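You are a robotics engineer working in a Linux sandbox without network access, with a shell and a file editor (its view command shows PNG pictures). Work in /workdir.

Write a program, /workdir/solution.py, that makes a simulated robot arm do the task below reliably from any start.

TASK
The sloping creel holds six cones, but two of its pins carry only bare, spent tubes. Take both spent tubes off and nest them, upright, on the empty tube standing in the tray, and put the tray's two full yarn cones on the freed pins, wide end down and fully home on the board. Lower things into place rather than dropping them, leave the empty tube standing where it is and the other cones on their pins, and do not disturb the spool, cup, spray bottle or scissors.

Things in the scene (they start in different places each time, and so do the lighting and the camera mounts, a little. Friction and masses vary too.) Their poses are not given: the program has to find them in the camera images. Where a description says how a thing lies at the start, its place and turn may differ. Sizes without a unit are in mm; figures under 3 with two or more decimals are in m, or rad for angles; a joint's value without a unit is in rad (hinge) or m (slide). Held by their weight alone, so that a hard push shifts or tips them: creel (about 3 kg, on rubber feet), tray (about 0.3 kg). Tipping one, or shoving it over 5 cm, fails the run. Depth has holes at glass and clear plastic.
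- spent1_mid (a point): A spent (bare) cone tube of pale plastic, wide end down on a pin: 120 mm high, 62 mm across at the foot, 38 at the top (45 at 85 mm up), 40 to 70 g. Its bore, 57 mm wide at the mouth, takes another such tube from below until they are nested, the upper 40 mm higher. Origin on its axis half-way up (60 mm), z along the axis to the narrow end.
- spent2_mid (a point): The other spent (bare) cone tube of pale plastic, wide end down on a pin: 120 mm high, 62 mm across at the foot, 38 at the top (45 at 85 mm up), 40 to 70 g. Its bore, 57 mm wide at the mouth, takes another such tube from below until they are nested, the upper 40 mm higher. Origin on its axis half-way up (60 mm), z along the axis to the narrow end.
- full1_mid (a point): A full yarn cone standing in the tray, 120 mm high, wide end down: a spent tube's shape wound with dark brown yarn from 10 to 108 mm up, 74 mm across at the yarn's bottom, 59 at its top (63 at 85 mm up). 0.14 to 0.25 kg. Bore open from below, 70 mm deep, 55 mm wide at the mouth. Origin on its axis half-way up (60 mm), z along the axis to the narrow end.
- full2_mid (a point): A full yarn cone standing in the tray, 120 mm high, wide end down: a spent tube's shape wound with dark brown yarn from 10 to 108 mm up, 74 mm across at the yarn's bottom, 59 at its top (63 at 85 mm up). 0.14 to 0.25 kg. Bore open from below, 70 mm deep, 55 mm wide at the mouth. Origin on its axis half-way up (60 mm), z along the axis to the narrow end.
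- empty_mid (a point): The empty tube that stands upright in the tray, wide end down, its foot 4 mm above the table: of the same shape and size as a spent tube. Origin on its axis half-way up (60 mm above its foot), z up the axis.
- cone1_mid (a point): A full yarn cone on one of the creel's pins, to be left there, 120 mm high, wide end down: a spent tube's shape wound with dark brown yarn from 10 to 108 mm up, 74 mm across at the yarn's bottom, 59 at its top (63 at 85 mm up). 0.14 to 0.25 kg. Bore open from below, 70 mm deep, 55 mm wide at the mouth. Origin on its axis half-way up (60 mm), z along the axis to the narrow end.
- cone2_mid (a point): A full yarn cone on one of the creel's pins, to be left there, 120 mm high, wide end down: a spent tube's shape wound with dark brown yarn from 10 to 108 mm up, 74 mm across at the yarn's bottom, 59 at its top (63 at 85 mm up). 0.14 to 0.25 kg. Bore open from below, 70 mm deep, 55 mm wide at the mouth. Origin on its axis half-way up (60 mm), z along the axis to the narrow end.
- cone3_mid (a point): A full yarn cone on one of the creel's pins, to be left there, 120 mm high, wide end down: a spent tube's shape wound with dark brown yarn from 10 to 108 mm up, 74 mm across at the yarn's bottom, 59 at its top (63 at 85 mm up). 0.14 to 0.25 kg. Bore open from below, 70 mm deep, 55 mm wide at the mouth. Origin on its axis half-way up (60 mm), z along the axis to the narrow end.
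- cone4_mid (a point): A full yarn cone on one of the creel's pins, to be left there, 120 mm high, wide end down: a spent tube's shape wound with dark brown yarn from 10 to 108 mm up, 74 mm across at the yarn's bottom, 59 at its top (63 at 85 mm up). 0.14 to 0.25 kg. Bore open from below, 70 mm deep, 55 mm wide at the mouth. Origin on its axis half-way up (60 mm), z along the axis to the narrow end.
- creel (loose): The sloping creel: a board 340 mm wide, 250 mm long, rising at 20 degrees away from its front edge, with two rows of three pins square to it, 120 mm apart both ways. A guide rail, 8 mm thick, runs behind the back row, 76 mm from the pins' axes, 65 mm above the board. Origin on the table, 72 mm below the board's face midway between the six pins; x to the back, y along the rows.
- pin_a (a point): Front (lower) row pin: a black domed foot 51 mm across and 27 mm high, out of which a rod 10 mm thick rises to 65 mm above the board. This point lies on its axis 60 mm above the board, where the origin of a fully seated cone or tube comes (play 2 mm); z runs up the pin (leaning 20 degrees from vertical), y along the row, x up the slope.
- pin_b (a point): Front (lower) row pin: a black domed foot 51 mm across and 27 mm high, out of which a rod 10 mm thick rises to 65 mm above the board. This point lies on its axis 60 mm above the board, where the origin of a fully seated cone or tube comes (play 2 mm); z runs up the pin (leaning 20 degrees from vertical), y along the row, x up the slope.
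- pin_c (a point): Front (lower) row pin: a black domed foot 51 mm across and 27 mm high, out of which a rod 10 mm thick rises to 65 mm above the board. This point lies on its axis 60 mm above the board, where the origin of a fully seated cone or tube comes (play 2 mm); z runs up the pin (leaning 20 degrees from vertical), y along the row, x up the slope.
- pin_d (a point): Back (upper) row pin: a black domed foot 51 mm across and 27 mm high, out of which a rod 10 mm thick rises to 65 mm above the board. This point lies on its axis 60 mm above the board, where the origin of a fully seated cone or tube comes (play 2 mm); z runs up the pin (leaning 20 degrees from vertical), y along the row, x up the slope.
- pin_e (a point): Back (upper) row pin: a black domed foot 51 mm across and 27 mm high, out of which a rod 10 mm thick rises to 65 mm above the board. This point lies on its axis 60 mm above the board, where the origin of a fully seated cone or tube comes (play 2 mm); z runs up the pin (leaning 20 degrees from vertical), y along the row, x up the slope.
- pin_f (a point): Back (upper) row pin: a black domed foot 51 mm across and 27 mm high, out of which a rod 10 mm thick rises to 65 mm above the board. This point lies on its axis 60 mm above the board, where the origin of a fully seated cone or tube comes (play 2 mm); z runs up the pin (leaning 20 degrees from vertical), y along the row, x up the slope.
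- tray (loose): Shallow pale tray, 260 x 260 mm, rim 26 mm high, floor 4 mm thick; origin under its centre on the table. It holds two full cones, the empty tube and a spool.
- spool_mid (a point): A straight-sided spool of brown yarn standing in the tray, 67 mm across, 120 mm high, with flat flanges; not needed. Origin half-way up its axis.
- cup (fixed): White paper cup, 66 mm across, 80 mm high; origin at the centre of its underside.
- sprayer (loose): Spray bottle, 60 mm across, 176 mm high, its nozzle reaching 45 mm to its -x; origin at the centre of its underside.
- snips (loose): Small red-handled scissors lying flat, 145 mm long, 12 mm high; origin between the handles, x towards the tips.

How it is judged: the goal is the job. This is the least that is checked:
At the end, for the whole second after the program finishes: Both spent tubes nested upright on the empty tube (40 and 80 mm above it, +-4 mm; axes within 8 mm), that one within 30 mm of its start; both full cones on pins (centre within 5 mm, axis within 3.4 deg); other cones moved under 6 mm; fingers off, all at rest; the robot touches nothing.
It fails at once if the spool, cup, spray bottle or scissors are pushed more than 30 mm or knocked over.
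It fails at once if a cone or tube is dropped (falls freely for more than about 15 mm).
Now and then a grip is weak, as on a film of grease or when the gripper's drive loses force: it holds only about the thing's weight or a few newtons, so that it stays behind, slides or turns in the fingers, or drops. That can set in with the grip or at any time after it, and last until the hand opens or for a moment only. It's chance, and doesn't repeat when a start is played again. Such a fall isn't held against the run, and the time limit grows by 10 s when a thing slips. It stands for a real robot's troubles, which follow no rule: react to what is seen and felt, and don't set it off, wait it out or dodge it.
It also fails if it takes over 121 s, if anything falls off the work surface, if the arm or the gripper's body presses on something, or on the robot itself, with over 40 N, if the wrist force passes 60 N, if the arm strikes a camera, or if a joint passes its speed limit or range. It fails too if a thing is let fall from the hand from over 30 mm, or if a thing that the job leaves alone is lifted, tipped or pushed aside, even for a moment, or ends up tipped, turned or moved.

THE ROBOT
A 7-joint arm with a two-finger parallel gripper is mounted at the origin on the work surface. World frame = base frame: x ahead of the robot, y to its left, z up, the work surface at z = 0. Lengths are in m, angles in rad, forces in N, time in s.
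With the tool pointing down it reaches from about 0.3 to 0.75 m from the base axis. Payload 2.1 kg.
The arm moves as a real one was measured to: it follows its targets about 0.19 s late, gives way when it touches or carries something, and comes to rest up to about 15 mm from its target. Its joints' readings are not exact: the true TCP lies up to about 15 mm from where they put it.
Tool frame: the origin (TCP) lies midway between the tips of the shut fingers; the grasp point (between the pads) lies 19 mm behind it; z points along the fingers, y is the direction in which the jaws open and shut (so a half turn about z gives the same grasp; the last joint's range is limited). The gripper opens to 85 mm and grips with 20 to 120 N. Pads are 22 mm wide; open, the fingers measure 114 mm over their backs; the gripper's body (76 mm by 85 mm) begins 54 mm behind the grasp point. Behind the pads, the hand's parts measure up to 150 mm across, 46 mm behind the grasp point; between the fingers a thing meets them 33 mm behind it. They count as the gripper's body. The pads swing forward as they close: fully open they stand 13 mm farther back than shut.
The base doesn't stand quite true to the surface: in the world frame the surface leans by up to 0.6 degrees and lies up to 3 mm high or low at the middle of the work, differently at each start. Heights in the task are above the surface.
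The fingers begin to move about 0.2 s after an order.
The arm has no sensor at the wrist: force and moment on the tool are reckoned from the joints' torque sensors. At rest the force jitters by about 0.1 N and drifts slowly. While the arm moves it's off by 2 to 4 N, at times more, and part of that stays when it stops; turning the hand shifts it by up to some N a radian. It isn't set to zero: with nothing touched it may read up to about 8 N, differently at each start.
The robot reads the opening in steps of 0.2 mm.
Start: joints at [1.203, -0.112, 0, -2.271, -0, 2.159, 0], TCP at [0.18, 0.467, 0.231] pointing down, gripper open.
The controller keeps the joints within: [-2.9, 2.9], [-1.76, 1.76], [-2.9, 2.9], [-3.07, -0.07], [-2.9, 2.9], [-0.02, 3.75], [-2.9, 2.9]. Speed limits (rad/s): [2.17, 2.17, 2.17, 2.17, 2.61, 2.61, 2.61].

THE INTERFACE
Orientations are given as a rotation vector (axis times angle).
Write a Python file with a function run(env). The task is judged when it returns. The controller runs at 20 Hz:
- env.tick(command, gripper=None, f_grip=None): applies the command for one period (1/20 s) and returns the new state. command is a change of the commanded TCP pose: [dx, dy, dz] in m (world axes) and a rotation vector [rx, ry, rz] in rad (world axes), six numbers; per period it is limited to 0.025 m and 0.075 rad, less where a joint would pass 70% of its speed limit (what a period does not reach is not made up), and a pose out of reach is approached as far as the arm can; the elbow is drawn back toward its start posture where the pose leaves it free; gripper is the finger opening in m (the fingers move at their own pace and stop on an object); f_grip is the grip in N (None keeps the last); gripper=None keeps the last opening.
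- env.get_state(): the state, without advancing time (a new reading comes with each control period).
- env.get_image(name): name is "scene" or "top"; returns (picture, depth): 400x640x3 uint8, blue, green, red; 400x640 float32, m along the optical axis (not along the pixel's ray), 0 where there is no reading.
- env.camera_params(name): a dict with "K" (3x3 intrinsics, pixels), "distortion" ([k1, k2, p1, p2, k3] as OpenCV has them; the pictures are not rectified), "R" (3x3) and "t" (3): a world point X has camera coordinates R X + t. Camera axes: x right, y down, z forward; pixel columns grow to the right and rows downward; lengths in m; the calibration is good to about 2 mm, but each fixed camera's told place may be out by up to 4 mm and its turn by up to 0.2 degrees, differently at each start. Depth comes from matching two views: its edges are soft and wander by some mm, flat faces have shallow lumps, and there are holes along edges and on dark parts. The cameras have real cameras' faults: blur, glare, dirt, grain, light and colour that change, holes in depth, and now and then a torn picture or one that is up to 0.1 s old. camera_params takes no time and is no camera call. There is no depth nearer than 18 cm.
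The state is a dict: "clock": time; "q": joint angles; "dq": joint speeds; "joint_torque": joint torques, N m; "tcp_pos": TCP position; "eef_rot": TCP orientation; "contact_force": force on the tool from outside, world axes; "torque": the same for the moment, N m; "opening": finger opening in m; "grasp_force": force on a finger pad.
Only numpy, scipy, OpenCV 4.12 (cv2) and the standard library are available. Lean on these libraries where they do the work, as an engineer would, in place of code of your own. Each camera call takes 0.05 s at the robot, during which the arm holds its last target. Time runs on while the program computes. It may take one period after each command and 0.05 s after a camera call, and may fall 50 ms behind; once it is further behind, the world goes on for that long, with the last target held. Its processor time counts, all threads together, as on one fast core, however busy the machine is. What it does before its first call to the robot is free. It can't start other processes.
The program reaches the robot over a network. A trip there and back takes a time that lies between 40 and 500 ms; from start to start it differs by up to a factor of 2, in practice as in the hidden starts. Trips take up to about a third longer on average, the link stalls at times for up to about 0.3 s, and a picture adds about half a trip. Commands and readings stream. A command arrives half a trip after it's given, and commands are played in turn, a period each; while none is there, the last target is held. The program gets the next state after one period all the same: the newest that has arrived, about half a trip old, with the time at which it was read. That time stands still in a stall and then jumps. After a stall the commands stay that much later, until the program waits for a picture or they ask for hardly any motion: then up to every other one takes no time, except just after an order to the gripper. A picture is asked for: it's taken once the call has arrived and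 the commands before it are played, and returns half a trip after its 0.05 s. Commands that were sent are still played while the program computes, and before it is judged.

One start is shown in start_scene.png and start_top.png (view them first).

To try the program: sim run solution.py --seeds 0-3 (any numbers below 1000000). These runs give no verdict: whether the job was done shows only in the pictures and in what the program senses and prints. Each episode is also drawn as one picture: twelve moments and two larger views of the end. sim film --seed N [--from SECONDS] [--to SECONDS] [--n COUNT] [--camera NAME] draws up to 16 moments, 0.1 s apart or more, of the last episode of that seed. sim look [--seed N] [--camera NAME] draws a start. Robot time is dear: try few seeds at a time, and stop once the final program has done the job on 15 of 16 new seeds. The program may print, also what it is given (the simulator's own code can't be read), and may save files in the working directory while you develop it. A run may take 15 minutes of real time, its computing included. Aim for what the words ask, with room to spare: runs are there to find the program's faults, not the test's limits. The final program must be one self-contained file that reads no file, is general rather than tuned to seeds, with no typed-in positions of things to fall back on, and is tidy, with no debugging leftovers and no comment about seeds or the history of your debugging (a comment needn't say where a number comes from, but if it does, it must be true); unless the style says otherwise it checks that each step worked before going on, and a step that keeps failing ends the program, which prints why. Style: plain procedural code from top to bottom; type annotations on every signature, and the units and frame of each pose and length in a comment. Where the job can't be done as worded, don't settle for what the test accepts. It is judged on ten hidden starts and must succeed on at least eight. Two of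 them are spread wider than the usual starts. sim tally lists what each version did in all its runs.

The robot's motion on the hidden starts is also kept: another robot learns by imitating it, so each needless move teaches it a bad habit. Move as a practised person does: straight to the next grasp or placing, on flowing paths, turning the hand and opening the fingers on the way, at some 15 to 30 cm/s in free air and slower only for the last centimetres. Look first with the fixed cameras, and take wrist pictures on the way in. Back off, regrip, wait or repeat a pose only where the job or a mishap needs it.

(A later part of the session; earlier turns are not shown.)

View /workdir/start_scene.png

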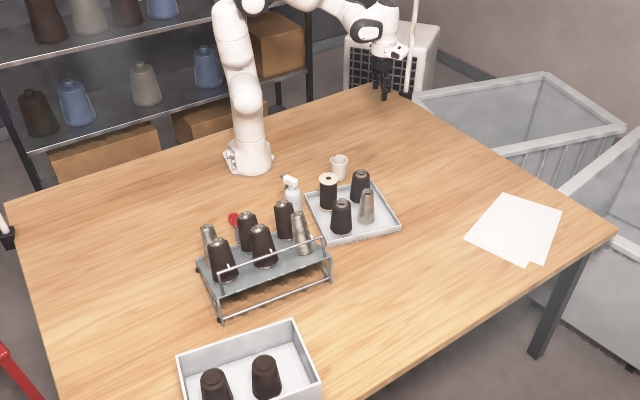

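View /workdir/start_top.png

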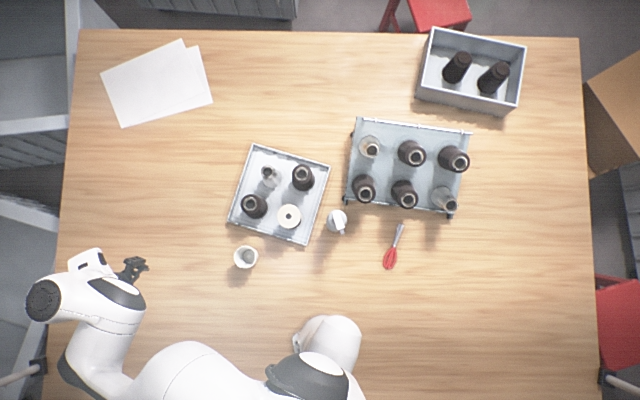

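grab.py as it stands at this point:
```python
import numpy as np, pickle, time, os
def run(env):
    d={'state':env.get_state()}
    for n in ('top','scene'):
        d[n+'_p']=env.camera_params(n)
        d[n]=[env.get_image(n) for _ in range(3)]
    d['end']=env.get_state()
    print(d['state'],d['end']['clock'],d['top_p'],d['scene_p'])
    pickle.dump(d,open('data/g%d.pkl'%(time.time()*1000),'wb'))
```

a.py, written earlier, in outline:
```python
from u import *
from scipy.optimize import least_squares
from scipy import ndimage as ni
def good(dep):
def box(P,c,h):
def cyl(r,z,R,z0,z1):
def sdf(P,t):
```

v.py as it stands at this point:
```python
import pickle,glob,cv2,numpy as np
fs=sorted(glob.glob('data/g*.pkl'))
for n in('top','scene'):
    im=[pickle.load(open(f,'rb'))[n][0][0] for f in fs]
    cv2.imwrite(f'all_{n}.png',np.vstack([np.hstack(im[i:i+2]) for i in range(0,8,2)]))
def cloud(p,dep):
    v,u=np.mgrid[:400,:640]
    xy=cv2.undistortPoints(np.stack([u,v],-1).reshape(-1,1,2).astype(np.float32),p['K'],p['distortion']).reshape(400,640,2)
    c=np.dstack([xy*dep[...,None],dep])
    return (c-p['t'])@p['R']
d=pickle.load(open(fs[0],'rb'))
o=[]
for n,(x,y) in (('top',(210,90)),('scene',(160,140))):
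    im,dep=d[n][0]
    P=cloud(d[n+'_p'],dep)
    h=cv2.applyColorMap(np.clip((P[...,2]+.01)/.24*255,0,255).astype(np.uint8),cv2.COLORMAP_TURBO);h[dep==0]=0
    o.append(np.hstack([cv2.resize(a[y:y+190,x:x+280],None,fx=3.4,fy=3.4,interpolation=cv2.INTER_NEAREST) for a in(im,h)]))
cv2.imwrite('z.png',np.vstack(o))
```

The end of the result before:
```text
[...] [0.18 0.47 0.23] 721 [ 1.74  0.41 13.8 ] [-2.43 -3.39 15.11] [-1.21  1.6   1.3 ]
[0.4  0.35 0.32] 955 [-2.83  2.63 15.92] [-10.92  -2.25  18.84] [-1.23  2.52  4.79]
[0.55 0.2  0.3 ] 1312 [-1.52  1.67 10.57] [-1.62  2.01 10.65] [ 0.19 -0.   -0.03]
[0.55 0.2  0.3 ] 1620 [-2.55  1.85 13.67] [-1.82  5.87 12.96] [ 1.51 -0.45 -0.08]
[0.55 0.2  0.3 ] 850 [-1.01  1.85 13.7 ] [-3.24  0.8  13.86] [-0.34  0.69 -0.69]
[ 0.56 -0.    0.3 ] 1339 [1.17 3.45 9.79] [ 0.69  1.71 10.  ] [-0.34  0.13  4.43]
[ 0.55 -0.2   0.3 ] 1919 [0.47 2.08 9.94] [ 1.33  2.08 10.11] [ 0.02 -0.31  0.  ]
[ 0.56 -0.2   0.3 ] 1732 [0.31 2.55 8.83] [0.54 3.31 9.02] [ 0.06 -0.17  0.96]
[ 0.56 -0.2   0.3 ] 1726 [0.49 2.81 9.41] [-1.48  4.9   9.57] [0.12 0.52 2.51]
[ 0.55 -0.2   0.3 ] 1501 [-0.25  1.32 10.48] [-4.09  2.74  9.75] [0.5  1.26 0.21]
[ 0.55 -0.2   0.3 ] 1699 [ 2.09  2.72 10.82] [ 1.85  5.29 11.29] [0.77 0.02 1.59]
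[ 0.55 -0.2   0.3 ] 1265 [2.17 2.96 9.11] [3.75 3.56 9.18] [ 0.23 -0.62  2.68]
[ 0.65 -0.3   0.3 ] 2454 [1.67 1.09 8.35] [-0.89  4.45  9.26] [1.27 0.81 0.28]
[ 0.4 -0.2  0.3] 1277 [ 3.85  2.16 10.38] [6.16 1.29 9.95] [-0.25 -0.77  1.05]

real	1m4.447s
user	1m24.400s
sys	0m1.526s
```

```bash
cd /workdir; sim run grab.py --seeds 8-19 | grep -c ran; cat > p1.py <<'E'
"""Change the spent tubes on a sloping creel for the full yarn cones standing in a tray.

Units are m, rad, N and s unless a comment says otherwise. Three frames are used:
  table  the world frame as the scene camera sees it, levelled so that the work surface is z = 0;
  arm    the world frame as the joint readings have it (table = arm + Robot.offset);
  tool   origin at the TCP, z along the fingers, y along the jaws' travel.
"""
from dataclasses import dataclass, field
from typing import Any

import cv2
import numpy as np
from scipy import ndimage
from scipy.optimize import least_squares
from scipy.spatial import cKDTree
from scipy.spatial.transform import Rotation

Array = np.ndarray
UP = np.array([0.0, 0.0, 1.0])

# Shapes as stacked frusta: (bottom height, top height, bottom radius, top radius), m from the foot.
SHAPES = {
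    "tube": [(0.0, 0.120, 0.031, 0.019)],
    "cone": [(0.0, 0.120, 0.031, 0.019), (0.010, 0.108, 0.037, 0.0295)],
    "spool": [(0.0, 0.120, 0.0335, 0.0335)],
}
HEIGHT = 0.120          # m, of a tube, cone or spool
NEST_STEP = 0.040       # m, between the feet of nested tubes
TRAY_FLOOR = 0.004      # m above the table
SLOPE = np.radians(20)  # of the creel's board
BOARD_HEIGHT = 0.072    # m above the table, midway between the pins
PIN_LENGTH = 0.065      # m above the board
# Feet of the pins, m, board frame: origin midway between them, x up the slope, y along the rows.
PINS = np.array([[x, y, 0.0] for x in (-0.06, 0.06) for y in (-0.12, 0.0, 0.12)])

CELL = 0.008                            # m, side of a height map's cell
MAP_CORNER = np.array([0.0, -0.8])      # m, table frame
MAP_SHAPE = (140, 200)                  # cells along x and y


class StepFailed(Exception):
    """A step cannot be done; the message says why."""


@dataclass
class Thing:
    """A tube, cone or spool, or the place where one is to go."""
    kind: str
    foot: Array  # m, table frame: centre of the wide end
    axis: Array  # unit vector, table frame, towards the narrow end


@dataclass
class Camera:
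    """A fixed camera with the corrections that bring its depth into the table frame."""
    name: str
    centre: Array  # m, world frame
    rays: Array    # per pixel, world frame, scaled to unit depth
    scale: float = 1.0
    plane: Array = field(default_factory=Array)  # the table as seen: z = plane . (x, y, 1), m
    shift: Array = field(default_factory=Array)  # m, added last


# ---------------------------------------------------------------- shapes

def unit(vector: Array) -> Array:
    return vector / np.linalg.norm(vector)


def across(vector: Array, axis: Array) -> Array:
    """The part of a vector that is square to a unit axis."""
    return vector - (vector @ axis) * axis


def thing_distance(points: Array, thing: Thing) -> Array:
    """Signed distance (m) of points (m, table frame) from a thing's surface."""
    height = (points - thing.foot) @ thing.axis
    radius = np.linalg.norm(points - thing.foot - np.outer(height, thing.axis), axis=1)
    parts = []
    for low, high, r_low, r_high in SHAPES[thing.kind]:
        side = radius - np.interp(height, (low, high), (r_low, r_high))
        end = np.maximum(low - height, height - high)
        parts.append(np.hypot(side.clip(0), end.clip(0)) + np.maximum(side, end).clip(max=0))
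    return np.min(parts, axis=0)


def box_distance(points: Array, centre: tuple, half: tuple) -> Array:
    """Signed distance of points from an axis-parallel box, all in one frame and unit."""
    excess = np.abs(points - centre) - half
    return np.linalg.norm(excess.clip(0), axis=1) + excess.max(axis=1).clip(max=0)


# ---------------------------------------------------------------- seeing

def depth_points(camera: Camera, depth: Array) -> Array:
    """Points (m, table frame) of a depth picture over the work area, without those on depth edges."""
    kernel = np.ones((3, 3), np.uint8)
    spread = cv2.dilate(depth, kernel) - cv2.erode(np.where(depth > 0, depth, np.float32(9)), kernel)
    valid = (depth > 0) & (spread < 0.04)
    points = camera.centre + camera.rays[valid] * (camera.scale * depth[valid, None])
    points[:, 2] -= points[:, :2] @ camera.plane[:2] + camera.plane[2]
    points += camera.shift
    x, y, z = points.T
    return points[(x > 0.0) & (x < 1.1) & (np.abs(y) < 0.79) & (z > -0.04) & (np.hypot(x, y) > 0.2)]


def set_up_camera(env: Any, name: str, depth: Array) -> Camera:
    """Take a camera's depth scale and the table's lean from the bare table in a depth picture."""
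    params = env.camera_params(name)
    pixels = np.indices(depth.shape, np.float32)[::-1].reshape(2, -1).T
    flat = cv2.undistortPoints(pixels[:, None].copy(), params["K"], params["distortion"])[:, 0]
    rays = np.c_[flat, np.ones(len(flat))] @ params["R"]
    camera = Camera(name, -params["R"].T @ params["t"], rays.reshape(*depth.shape, 3),
                    1.0, np.zeros(3), np.zeros(3))
    points = depth_points(camera, depth)[::7]
    points = points[(points[:, 0] < 0.85) & (np.abs(points[:, 1]) < 0.55) & (points[:, 2] < 0.04)]
    camera.scale = camera.centre[2] / (camera.centre[2] - np.median(points[:, 2]))
    points = camera.centre + (points - camera.centre) * camera.scale
    design = np.c_[points[:, :2], np.ones(len(points))]
    for tolerance in (0.015, 0.008):
        on_table = np.abs(design @ camera.plane - points[:, 2]) < tolerance
        camera.plane = np.linalg.lstsq(design[on_table], points[on_table, 2])[0]
    return camera


def height_map(points: Array) -> Array:
    """Greatest height (m) of the points (m, table frame) in each cell, small holes closed."""
    cells = ((points[:, :2] - MAP_CORNER) / CELL).astype(int)
    heights = np.zeros(MAP_SHAPE, np.float32)
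    np.maximum.at(heights, tuple(cells.clip(0, np.array(MAP_SHAPE) - 1).T), points[:, 2].astype(np.float32))
    return ndimage.grey_closing(heights, size=2)


def near(points: Array, thing: Thing, margin: float) -> Array:
    """The points (m, table frame) within a margin (m) of a thing, but for those of what it stands on."""
    points = points[np.abs(points - thing.foot - thing.axis * HEIGHT / 2).max(axis=1) < 0.11]
    return points[(thing_distance(points, thing) < margin) & ((points - thing.foot) @ thing.axis > 0.018)]


def moved(thing: Thing, change: Array) -> Thing:
    """A thing whose middle is shifted by change[:3] and whose narrow end leans by change[3:] (m, table frame)."""
    change = np.pad(change, (0, 6 - len(change)))
    axis = unit(thing.axis + across(change[3:], thing.axis) / (HEIGHT / 2))
    return Thing(thing.kind, thing.foot + change[:3] + (thing.axis - axis) * HEIGHT / 2, axis)


def thing_residuals(change: Array, points: Array, thing: Thing) -> Array:
    return np.r_[thing_distance(points, moved(thing, change)), 0.1 * change]


def robust_fit(residuals: Any, start: Array, *args: Any) -> Array:
    """Minimise residuals (m) over parameters of the size of lengths (m), discounting stray points."""
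    return least_squares(residuals, start, args=args, loss="cauchy", f_scale=0.004, x_scale=0.01,
                         ftol=1e-3, max_nfev=15).x


def fit_thing(points: Array, guess: Thing, freedoms: int) -> Thing:
    """Fit a thing to points (m, table frame): 2 freedoms slide it, 3 also lift it, 6 also tilt it."""
    for margin in (0.020, 0.010):
        guess = moved(guess, robust_fit(thing_residuals, np.zeros(freedoms), near(points, guess, margin), guess))
    return guess


def misfit(points: Array, thing: Thing) -> float:
    """Mean distance (m, each capped) of points (m, table frame) from a thing's surface."""
    return float(np.abs(thing_distance(points, thing)).clip(max=0.01).mean()) if len(points) else 0.01


def board_frame(pose: Array) -> tuple[Array, Array]:
    """Origin (m) and axes of the board, table frame, for a creel pose (x, y, lift in m; yaw in 10 rad)."""
    axes = Rotation.from_euler("yz", [-SLOPE, 10 * pose[3]]).as_matrix()
    return pose[:3] + BOARD_HEIGHT * UP, axes


def creel_things(pose: Array, kinds: list[str]) -> list[Thing]:
    origin, axes = board_frame(pose)
    return [Thing(kind, origin + axes @ pin, axes[:, 2]) for kind, pin in zip(kinds, PINS)]


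def find_creel(heights: Array) -> Array:
    """Rough creel pose (see board_frame), by matching its loaded board to a height map at every yaw."""
    reach = 28  # cells from the template's centre to its edge
    x, y = (np.indices((2 * reach + 1,) * 2) - reach) * CELL
    model = BOARD_HEIGHT + x * np.tan(SLOPE)
    for thing in creel_things(np.zeros(4), ["cone"] * 6):
        top = thing.foot + 0.105 * thing.axis
        model[np.hypot(x - top[0], y - top[1]) < 0.03] = top[2]
    on_board = (np.abs(x) < 0.115) & (np.abs(y) < 0.17)
    layers = np.dstack([model, on_board]).astype(np.float32)
    best = (np.inf, np.zeros(4))
    for yaw in range(-180, 180, 6):
        turned = cv2.warpAffine(layers, cv2.getRotationMatrix2D((reach, reach), yaw, 1), x.shape)
        mask = (turned[..., 1] > 0.99).astype(np.float32)
        cost = cv2.matchTemplate(heights, turned[..., 0].copy(), cv2.TM_SQDIFF, mask=mask) / mask.sum()
        cell = np.array(np.unravel_index(cost.argmin(), cost.shape))
        if cost.min() < best[0]:
            best = (cost.min(), np.r_[MAP_CORNER + (cell + reach + 0.5) * CELL, 0.0, np.radians(yaw) / 10])
    return best[1]


def creel_residuals(pose: Array, groups: list[Array], kinds: list[str]) -> Array:
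    return np.concatenate([thing_distance(*pair) for pair in zip(groups, creel_things(pose, kinds))])


def fit_creel(points: Array, pose: Array) -> tuple[Array, list[str]]:
    """Refine a creel pose (see board_frame) on points (m, table frame), and tell what each pin carries."""
    kinds = ["cone"] * 6
    for margin in (0.020, 0.012, 0.008):
        groups = [near(points, thing, margin) for thing in creel_things(pose, ["cone"] * 6)]
        pose = robust_fit(creel_residuals, pose, groups, kinds)
        bareness = [misfit(group, cone) - misfit(group, Thing("tube", cone.foot, cone.axis))
                    for group, cone in zip(groups, creel_things(pose, ["cone"] * 6))]
        kinds = ["tube" if value >= sorted(bareness)[-2] else "cone" for value in bareness]
    DBG['bare']=np.sort(bareness)*1e3
    return pose, kinds


def find_standing(points: Array, heights: Array, creel: Array) -> list[Thing]:
    """The tubes, cones and spools that stand upright off the creel, from points (m, table frame)."""
    origin, axes = board_frame(creel)
    labels, count = ndimage.label(ndimage.binary_opening(heights > 0.095, np.ones((2, 2))))
    things = []
    for label in range(1, count + 1):
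        cells = np.argwhere(labels == label)
        foot = np.r_[MAP_CORNER + (cells.mean(axis=0) + 0.5) * CELL, TRAY_FLOOR]
        on_creel = np.all(np.abs((foot - origin) @ axes)[:2] < (0.16, 0.18))
        if on_creel or not 10 <= len(cells) <= 130 or np.quantile(heights[labels == label], 0.9) > 0.145:
            continue
        group = near(points, Thing("cone", foot, UP), 0.015)
        fits = [fit_thing(group, Thing(kind, foot, UP), 2) for kind in SHAPES]
        costs = [misfit(group, fit) for fit in fits]
        DBG.setdefault('st',[]).append((foot[:2].round(2),len(cells),np.array(costs)*1e3))
        if min(costs) < 0.004:
            things.append(fits[int(np.argmin(costs))])
    return things
DBG={}
E
cat > t1.py <<'E'
from p1 import *
import pickle,glob,time
np.set_printoptions(precision=1,suppress=True,linewidth=200)
class E:
    def __init__(s,d):s.d=d
    def camera_params(s,n):return s.d[n+'_p']
for f in sorted(glob.glob('data/g*.pkl')):
    d=pickle.load(open(f,'rb'));t=time.process_time();DBG.clear()
    C=[set_up_camera(E(d),n,d[n][0][1]) for n in('top','scene')]
    T,S=[depth_points(c,d[c.name][0][1]) for c in C];T=T[(T[:,2]>.012)&(T[:,2]<.25)];S=S[(S[:,2]>.012)&(S[:,2]<.25)]
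    H=height_map(T);c0=find_creel(H);t1=time.process_time()
    cT,k=fit_creel(T,c0);b=DBG['bare'];cS,k2=fit_creel(S,cT)
    C[0].shift=(cS-cT)[:3];T+=C[0].shift
    st=find_standing(np.r_[T,S],height_map(T),cS)
    print(f,'%.2f %.2f'%(t1-t,time.process_time()-t1),cT*1e3,(c0-cT)*1e3,(cS-cT)*1e3,k==k2,b,DBG['bare'])
    print('   ',*[(c[1],c[2]) for c in DBG['st']])
    print('   ',*[(s.kind,round(np.hypot(*s.foot[:2]),2).item(),(fit_thing(S,s,2).foot-fit_thing(T,s,2).foot)[:2]*1e3) for s in st])
E
OMP_NUM_THREADS=1 python3 t1.py | sed 's/array//g'
```

```text
12
data/g1799223242464.pkl 0.20 0.16 [ 521.5 -164.1   -5.7   10.4] [2.5 8.1 5.7 0. ] [ 4.6 -5.7  0.2  0.8] True [-3.3 -2.6 -2.5 -2.3  3.8  4.3] [-4.3 -3.7 -3.7 -3.5  3.4  3.8]
    (53, ([4.8, 2.9, 4.6])) (26, ([3.5, 3.8, 5. ])) (56, ([4.4, 3.8, 2.5])) (50, ([5. , 2.9, 4.8])) (45, ([4.6, 3.5, 5.3])) (45, ([4.9, 3.1, 4.7]))
    ('cone', 0.6, ([-1.5, -1.1])) ('tube', 0.64, ([ 1.6, -1.9])) ('spool', 0.74, ([-1.9, -2.5])) ('cone', 0.72, ([2.1, 1. ])) ('cone', 0.98, ([-5.7,  4.1])) ('cone', 0.95, ([-4.9, -0.9]))
data/g1799223243067.pkl 0.19 0.18 [554.4 166.   -4.1 -10.8] [ 1.6 -2.   4.1  0.3] [-16.1   7.    0.4  -0.1] True [-3.3 -3.3 -2.6 -1.5  2.9  3.4] [-4.5 -3.4 -2.9 -2.3  2.2  3.1]
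    (29, ([3.7, 5. , 5.8])) (49, ([5.3, 3. , 5.1])) (56, ([4.5, 3.8, 2.8])) (46, ([5. , 2.8, 4.7])) (40, ([5.5, 2.7, 4.7])) (42, ([4.7, 2.4, 4.4]))
    ('tube', 0.48, ([-2.6, -3. ])) ('cone', 0.44, ([-0.3, -3.5])) ('spool', 0.59, ([-7. ,  4.3])) ('cone', 0.54, ([ 0.8, -1.4])) ('cone', 0.97, ([-2.4, -1. ])) ('cone', 0.94, ([-3. , -1.5]))
data/g1799223269213.pkl 0.19 0.20 [ 585.9 -167.6   -8.3   -6.4] [2.1 3.6 8.3 6.4] [-1.1 -1.4  2.1  2.7] True [-2.4 -1.8 -1.6 -0.6  2.9  3.8] [-4.6 -4.1 -3.4 -2.7  3.6  3.9]
    (58, ([5. , 4.7, 2.5])) (28, ([3.9, 4.2, 5.5])) (47, ([3.9, 3.3, 4.9])) (45, ([4.6, 3. , 4.6])) (10, ([5.5, 5.1, 5. ])) (37, ([4.9, 2.6, 4.4])) (44, ([4.8, 2.3, 4. ]))
    ('spool', 0.49, ([-3. ,  1.7])) ('tube', 0.5, ([2.6, 0.2])) ('cone', 0.6, ([-5.5, -1.2])) ('cone', 0.59, ([-1.7,  1.3])) ('cone', 0.98, ([0.8, 2.4])) ('cone', 0.95, ([-1.9, -1.3]))
data/g1799223269497.pkl 0.19 0.21 [585.7 124.7  -6.4 -10.8] [ 2.3 -0.7  6.4  0.4] [-8.9  7.6  2.7  1.3] True [-2.6 -2.3 -1.8 -1.   2.4  3.7] [-5.3 -2.9 -2.4 -2.   2.4  2.9]
    (61, ([5. , 4.2, 2.6])) (25, ([3.5, 5. , 6.2])) (51, ([5.1, 3. , 4.3])) (48, ([5.1, 3. , 4.7])) (10, ([5.9, 5.4, 5.3])) (42, ([6.1, 2.6, 4.1])) (38, ([5. , 2.4, 4.2])) (14, ([6.3, 5.8, 5.8]))
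    ('spool', 0.44, ([-2.6,  0.9])) ('tube', 0.46, ([ 1.5, -0.6])) ('cone', 0.56, ([ 1. , -3.9])) ('cone', 0.57, ([-0.3, -6.1])) ('cone', 0.97, ([ 2.5, -2.8])) ('cone', 0.94, ([ 4.1, -0. ]))
data/g1799223269661.pkl 0.20 0.18 [ 535.1 -110.5   -6.     0.7] [-3.1  2.5  6.  -0.7] [0.8 0.  0.4 1.1] True [-3.6 -2.2 -2.2 -0.7  2.5  2.8] [-4.3 -3.6 -3.6 -3.4  2.1  3.8]
    (48, ([5.1, 3.6, 5.6])) (23, ([3.7, 4.4, 5.5])) (52, ([5.1, 3.1, 4.6])) (58, ([4.1, 3.8, 2.8])) (35, ([4.8, 3.1, 4.7])) (43, ([4.5, 2.5, 4.4])) (10, ([6.3, 5.7, 5.5]))
    ('cone', 0.44, ([ 0.9, -4.7])) ('tube', 0.49, ([ 3.4, -3.2])) ('cone', 0.55, ([ 1.1, -2.3])) ('spool', 0.61, ([-4.9,  2.4])) ('cone', 0.98, ([-3. ,  3.4])) ('cone', 0.95, ([-0.8,  2.2]))
data/g1799223270323.pkl 0.19 0.17 [565.  213.   -5.5  -9.4] [-1.  -1.   5.5 -1. ] [-7.7  1.7 -0.2 -0.8] True [-3.2 -2.4 -2.2 -1.7  2.5  3.2] [-4.7 -3.9 -3.2 -2.9  3.1  3.2]
    (64, ([5.2, 4. , 2.8])) (47, ([5.5, 3.4, 5.8])) (21, ([3.3, 5.1, 6.3])) (49, ([5.4, 2.8, 5. ])) (40, ([5.3, 3.4, 5.2])) (42, ([5.1, 3.6, 5.7]))
    ('spool', 0.58, ([-2.8,  7.4])) ('cone', 0.58, ([0.1, 5.2])) ('tube', 0.67, ([-0.5,  5.7])) ('cone', 0.7, ([-0.5,  3.4])) ('cone', 0.98, ([-1.7,  4.4])) ('cone', 0.95, ([-4.5,  6.5]))
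data/g1799223283312.pkl 0.19 0.18 [579.  160.2  -4.   -2.8] [ 1.  -4.2  4.   2.8] [-2.5  1.9  0.3 -0. ] True [-3.5 -3.3 -2.6 -1.7  1.1  2.7] [-3.8 -3.6 -2.8 -2.8  3.5  3.8]
    (26, ([3.2, 4.9, 6. ])) (49, ([5.5, 3. , 5.2])) (48, ([4.9, 2.7, 4.6])) (60, ([4.8, 3.6, 2.5])) (47, ([4.7, 2.6, 4.9])) (37, ([5. , 2.8, 4.9])) (10, ([6.6, 6.1, 5.9]))
    ('tube', 0.56, ([3., 1.])) ('cone', 0.52, ([1.4, 0.4])) ('cone', 0.65, ([-1.5,  1. ])) ('spool', 0.61, ([-3. ,  3.5])) ('cone', 0.98, ([-0. ,  4.2])) ('cone', 0.95, ([-1.1,  0.8]))
data/g1799223283982.pkl 0.19 0.17 [623.2 -73.9  -4.6  -4.8] [-3.2 -2.1  4.6 -5.7] [-3.7  4.6 -0.1 -2.3] True [-1.5 -1.5 -1.3 -1.3  2.2  3. ] [-4.5 -3.5 -3.5 -3.4  3.   3.4]
    (47, ([4.3, 3.7, 5.4])) (25, ([3.5, 4.7, 5.9])) (60, ([4.6, 4.2, 2.7])) (51, ([4.7, 3.1, 4.7])) (48, ([4.9, 2.7, 4.7])) (40, ([4.4, 2.6, 4.5]))
    ('cone', 0.52, ([2.1, 5.9])) ('tube', 0.47, ([-1.1, -0.2])) ('spool', 0.61, ([-3. , -0.3])) ('cone', 0.57, ([-1. ,  2.7])) ('cone', 0.97, ([-4.4,  0.2])) ('cone', 0.95, ([-3.6, -1.9]))
data/g1799223692389.pkl 0.19 0.18 [530.2 274.3  -5.2 -10.5] [ 1.8 -6.3  5.2  0. ] [ 0.7 -2.1  0.2 -0.9] True [-3.4 -3.1 -3.  -2.8  2.3  4.2] [-4.2 -3.3 -2.3 -1.5  1.2  3. ]
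    (47, ([4.5, 3.6, 2.7])) (25, ([3.4, 5.3, 6.3])) (50, ([5.5, 2.9, 5.4])) (42, ([5.5, 2.8, 4.7])) (44, ([5.2, 3.1, 5.3])) (38, ([4.8, 2.5, 4.5])) (12, ([4.5, 3.5, 3.2]))
    ('spool', 0.46, ([-3.6,  4.2])) ('tube', 0.54, ([0.6, 1.6])) ('cone', 0.55, ([1. , 1.7])) ('cone', 0.63, ([-2. , -2.1])) ('cone', 0.98, ([-3.5,  4. ])) ('cone', 0.95, ([-3.4, -1.2])) ('spool', 1.05, ([-9.8, 10.7]))
data/g1799223693763.pkl 0.19 0.15 [ 568.8 -159.6   -3.     6.9] [3.2 3.6 3.  3.5] [-5.5  2.9 -3.4 -0.9] True [-3.7 -3.3 -2.6 -1.7  2.6  3.6] [-4.2 -4.  -3.6 -3.   2.9  3.2]
    (47, ([4.4, 3.7, 6. ])) (27, ([3.5, 4.8, 5.9])) (46, ([4. , 3.3, 5.1])) (61, ([4.1, 4.1, 3.5])) (41, ([5.2, 2.9, 5.1])) (43, ([5.1, 3.1, 5. ]))
    ('cone', 0.57, ([-6.1, -2.3])) ('tube', 0.55, ([-4.9,  0.8])) ('cone', 0.67, ([-5.4, -1.6])) ('spool', 0.67, ([-11.2,   1.4])) ('cone', 0.98, ([-2.4,  3.4])) ('cone', 0.95, ([-5.9,  1.3]))
data/g1799223694292.pkl 0.19 0.17 [507.1 171.2  -6.3  -3.9] [ 0.9 -7.2  6.3 -6.6] [ 0.7  4.4  2.  -5.3] False [-2.5 -1.7 -1.7 -1.   0.5  3.3] [-4.  -3.5 -3.3 -3.3  2.4  2.8]
    (46, ([5.1, 2.8, 4.4])) (25, ([3.5, 5.7, 6.9])) (45, ([5.1, 2.7, 4.7])) (62, ([5. , 4.2, 2.9])) (40, ([4.4, 2.9, 5.1])) (48, ([4.8, 2.9, 4.8]))
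    ('cone', 0.6, ([1.2, 2.9])) ('tube', 0.57, ([-0.7,  3.3])) ('cone', 0.66, ([0.3, 3. ])) ('spool', 0.71, ([-4.4,  7.1])) ('cone', 0.98, ([1.5, 4.3])) ('cone', 0.95, ([-1.4,  3.5]))
data/g1799223694937.pkl 0.19 0.18 [504.6 120.   -5.5   2.8] [3.4 4.  5.5 7.7] [ 7.4  2.5 -1.9  3.8] False [-3.7 -2.  -1.5 -1.1 -0.4  0.8] [-4.3 -3.9 -3.1 -2.8  3.5  3.6]
    (49, ([5.4, 2.9, 4.8])) (45, ([5.7, 3.3, 6.1])) (25, ([3.1, 5.1, 6.3])) (64, ([5.2, 4.2, 3. ])) (40, ([4.8, 3.2, 5.4])) (47, ([4.8, 3.3, 4.9]))
    ('cone', 0.6, ([ 0.2, -3.3])) ('cone', 0.57, ([1. , 0.4])) ('tube', 0.67, ([-2.3, -1.4])) ('spool', 0.73, ([-8.2, -0.5])) ('cone', 0.98, ([-6.4,  0.4])) ('cone', 0.96, ([-5.9,  0.6]))
data/g1799223705932.pkl 0.19 0.18 [ 492.6 -286.8   -6.4   -6.1] [-0.6  2.8  6.4 -4.4] [-2.9  0.1  1.5  0.6] True [-3.6 -3.6 -2.9 -2.4  3.6  4.5] [-3.8 -3.4 -3.4 -3.3  2.4  3.3]
    (45, ([4.5, 3.2, 4.5])) (64, ([4.6, 4.4, 2.8])) (48, ([5., 3., 5.])) (27, ([3.4, 4.4, 5.7])) (13, ([5. , 4.1, 3.9])) (42, ([5.1, 3.1, 5.3])) (48, ([4.9, 2.7, 4.5]))
    ('cone', 0.53, ([-0.1,  0.3])) ('spool', 0.58, ([-4.7, -3.4])) ('cone', 0.62, ([ 0.5, -1.7])) ('tube', 0.66, ([0.6, 1.1])) ('spool', 0.93, ([ 3.5, -3.5])) ('cone', 0.98, ([-5.4,  1.8])) ('cone', 0.95, ([-2.7,  0.8]))
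data/g1799223706575.pkl 0.19 0.17 [ 590.5 -129.3   -6.8   -8.1] [-2.5  5.3  6.8 -2.3] [ 4.4 -1.7 -0.1 -0.2] True [-3.1 -2.4 -1.7 -1.5  0.1  2.8] [-4.3 -4.3 -3.2 -2.5  1.7  3.7]
    (26, ([3.9, 4.1, 5.4])) (44, ([4.9, 3.4, 5.6])) (50, ([4.5, 3.1, 4.7])) (60, ([4.6, 3.9, 2.5])) (10, ([5.8, 5.2, 5.2])) (41, ([3.8, 2.6, 4.7])) (46, ([4.7, 2.6, 4.6]))
    ('tube', 0.49, ([-1.5, -4.5])) ('cone', 0.48, ([ 1.4, -5. ])) ('cone', 0.6, ([-1.1, -4.2])) ('spool', 0.58, ([-2.4, -3.6])) ('cone', 0.98, ([-4.3, -1.7])) ('cone', 0.96, ([-3. ,  2.2]))
data/g1799223706992.pkl 0.19 0.17 [ 536.3 -168.1   -5.3    8.3] [3.7 4.1 5.3 2.2] [-1.2  1.  -1.   0.8] True [-3.5 -3.2 -3.2 -2.5  2.3  3.4] [-4.8 -4.3 -4.1 -3.8  2.5  4. ]
    (45, ([5.1, 3.4, 5.5])) (48, ([4.7, 3.5, 5.5])) (32, ([3.5, 4.6, 5.9])) (58, ([4.2, 3.8, 2.6])) (47, ([4.3, 2.5, 4.6])) (46, ([4.7, 2.5, 4.5]))
    ('cone', 0.49, ([ 2.2, -1.7])) ('cone', 0.47, ([-3. ,  3.2])) ('tube', 0.57, ([-2.1, -3.9])) ('spool', 0.56, ([-5.3, -1.2])) ('cone', 0.97, ([-3.6,  2.3])) ('cone', 0.95, ([-0.5,  3.7]))
data/g1799223708422.pkl 0.19 0.16 [540.9 149.8  -5.8 -10.9] [-0.9 -1.8  5.8  0.5] [ 3.1 -2.8  0.9 -0.6] True [-3.  -2.8 -2.5 -1.3  3.5  4. ] [-4.1 -4.  -3.8 -2.3  2.   2.4]
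    (26, ([3.1, 5.4, 6.2])) (47, ([4.7, 3.1, 4.9])) (56, ([4.1, 4.2, 3. ])) (45, ([4.8, 2.7, 4.6])) (45, ([4.8, 3.1, 5. ])) (43, ([4.7, 2.8, 5. ]))
    ('tube', 0.54, ([1.7, 1.1])) ('cone', 0.59, ([-0.4,  3.6])) ('spool', 0.64, ([-8.4,  6. ])) ('cone', 0.69, ([1.4, 3. ])) ('cone', 0.98, ([-3.9,  2.7])) ('cone', 0.95, ([-1.3,  2.7]))
data/g1799223718465.pkl 0.19 0.19 [ 558.6 -190.3   -7.4   -4.4] [-2.6  2.3  7.4  4.4] [ 1.  10.   1.8  0.4] True [-3.2 -2.5 -2.1 -0.6  1.6  2.6] [-4.5 -4.  -4.  -3.2  2.5  3.6]
    (27, ([3.5, 4.5, 5.3])) (61, ([4.4, 4.3, 2.7])) (50, ([4.9, 2.8, 4.6])) (47, ([4.6, 2.8, 4.3])) (45, ([4.7, 2.6, 4.5])) (41, ([4.4, 2.4, 4.3])) (14, ([6.6, 6.1, 6. ]))
    ('tube', 0.52, ([-1.8, -2.7])) ('spool', 0.51, ([-3.1,  0.9])) ('cone', 0.64, ([ 0.2, -2.8])) ('cone', 0.63, ([-0.8,  1.4])) ('cone', 0.98, ([-2.5,  2.6])) ('cone', 0.95, ([-3.2,  2.5]))
data/g1799223718683.pkl 0.19 0.16 [535.5 125.4  -3.7  -3.1] [ 4.5 -1.4  3.7  3.1] [ 6.3 -5.6 -3.2  0.1] True [-2.9 -2.5 -2.  -2.   3.1  3.5] [-4.2 -3.7 -3.6 -2.6  3.1  3.7]
    (45, ([5.2, 2.9, 5.1])) (26, ([3.5, 5.1, 6.5])) (54, ([5.2, 2.6, 4.8])) (61, ([4.4, 3.9, 3.7])) (46, ([4.7, 3.5, 5.4])) (43, ([5. , 3.2, 5. ]))
    ('cone', 0.53, ([-1.2, -0.2])) ('tube', 0.61, ([-0.2, -2.4])) ('cone', 0.64, ([-0.2, -1.2])) ('spool', 0.7, ([-7.8,  7. ])) ('cone', 0.98, ([-7.3,  1.9])) ('cone', 0.95, ([-5.1,  2.4]))
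data/g1799223720925.pkl 0.19 0.18 [ 561.9 -191.4   -7.   -10.6] [2.1 3.4 7.  0.1] [-10.1  -3.1   2.4   0.6] True [-3.3 -2.7 -2.2 -1.1  1.8  2.5] [-4.6 -3.6 -3.1 -2.6  3.1  3.1]
    (45, ([5. , 3.2, 4.6])) (52, ([5.2, 3.3, 5.1])) (62, ([4.4, 4. , 2.9])) (26, ([3.3, 4.3, 5.4])) (41, ([5. , 2.6, 4.4])) (43, ([4.8, 2.7, 4.5])) (12, ([6.8, 6.3, 6.1]))
    ('cone', 0.5, ([-1.1,  2.1])) ('cone', 0.56, ([4.4, 0.1])) ('spool', 0.66, ([-6.,  1.])) ('tube', 0.62, ([2.3, 1.5])) ('cone', 0.97, ([1.1, 0.7])) ('cone', 0.94, ([-1.7,  0.8]))
data/g1799223721937.pkl 0.19 0.20 [ 499.9 -144.9   -6.6   -9.6] [ 8.1  4.9  6.6 -0.9] [ 0.9  2.6  0.8 -1.1] True [-2.9 -2.8 -2.7 -1.4  3.1  3.2] [-3.6 -3.4 -3.2 -2.7  1.6  2.4]
    (62, ([4.6, 4. , 2.4])) (47, ([5.1, 3. , 4.9])) (30, ([3.5, 4.2, 5.4])) (43, ([5.1, 3. , 4.5])) (12, ([6.1, 5.7, 5.7])) (44, ([5.3, 2.7, 4.5])) (42, ([5. , 2.8, 4.7])) (10, ([4.5, 3.7, 3.5]))
    ('spool', 0.56, ([-3.4, -0.3])) ('cone', 0.57, ([0.3, 1.4])) ('tube', 0.65, ([ 3. , -0.1])) ('cone', 0.68, ([3.8, 0.2])) ('cone', 0.98, ([ 0.9, -1.8])) ('cone', 0.95, ([-3.5,  1.7])) ('spool', 1.05, ([-0.3, 20.4]))
```

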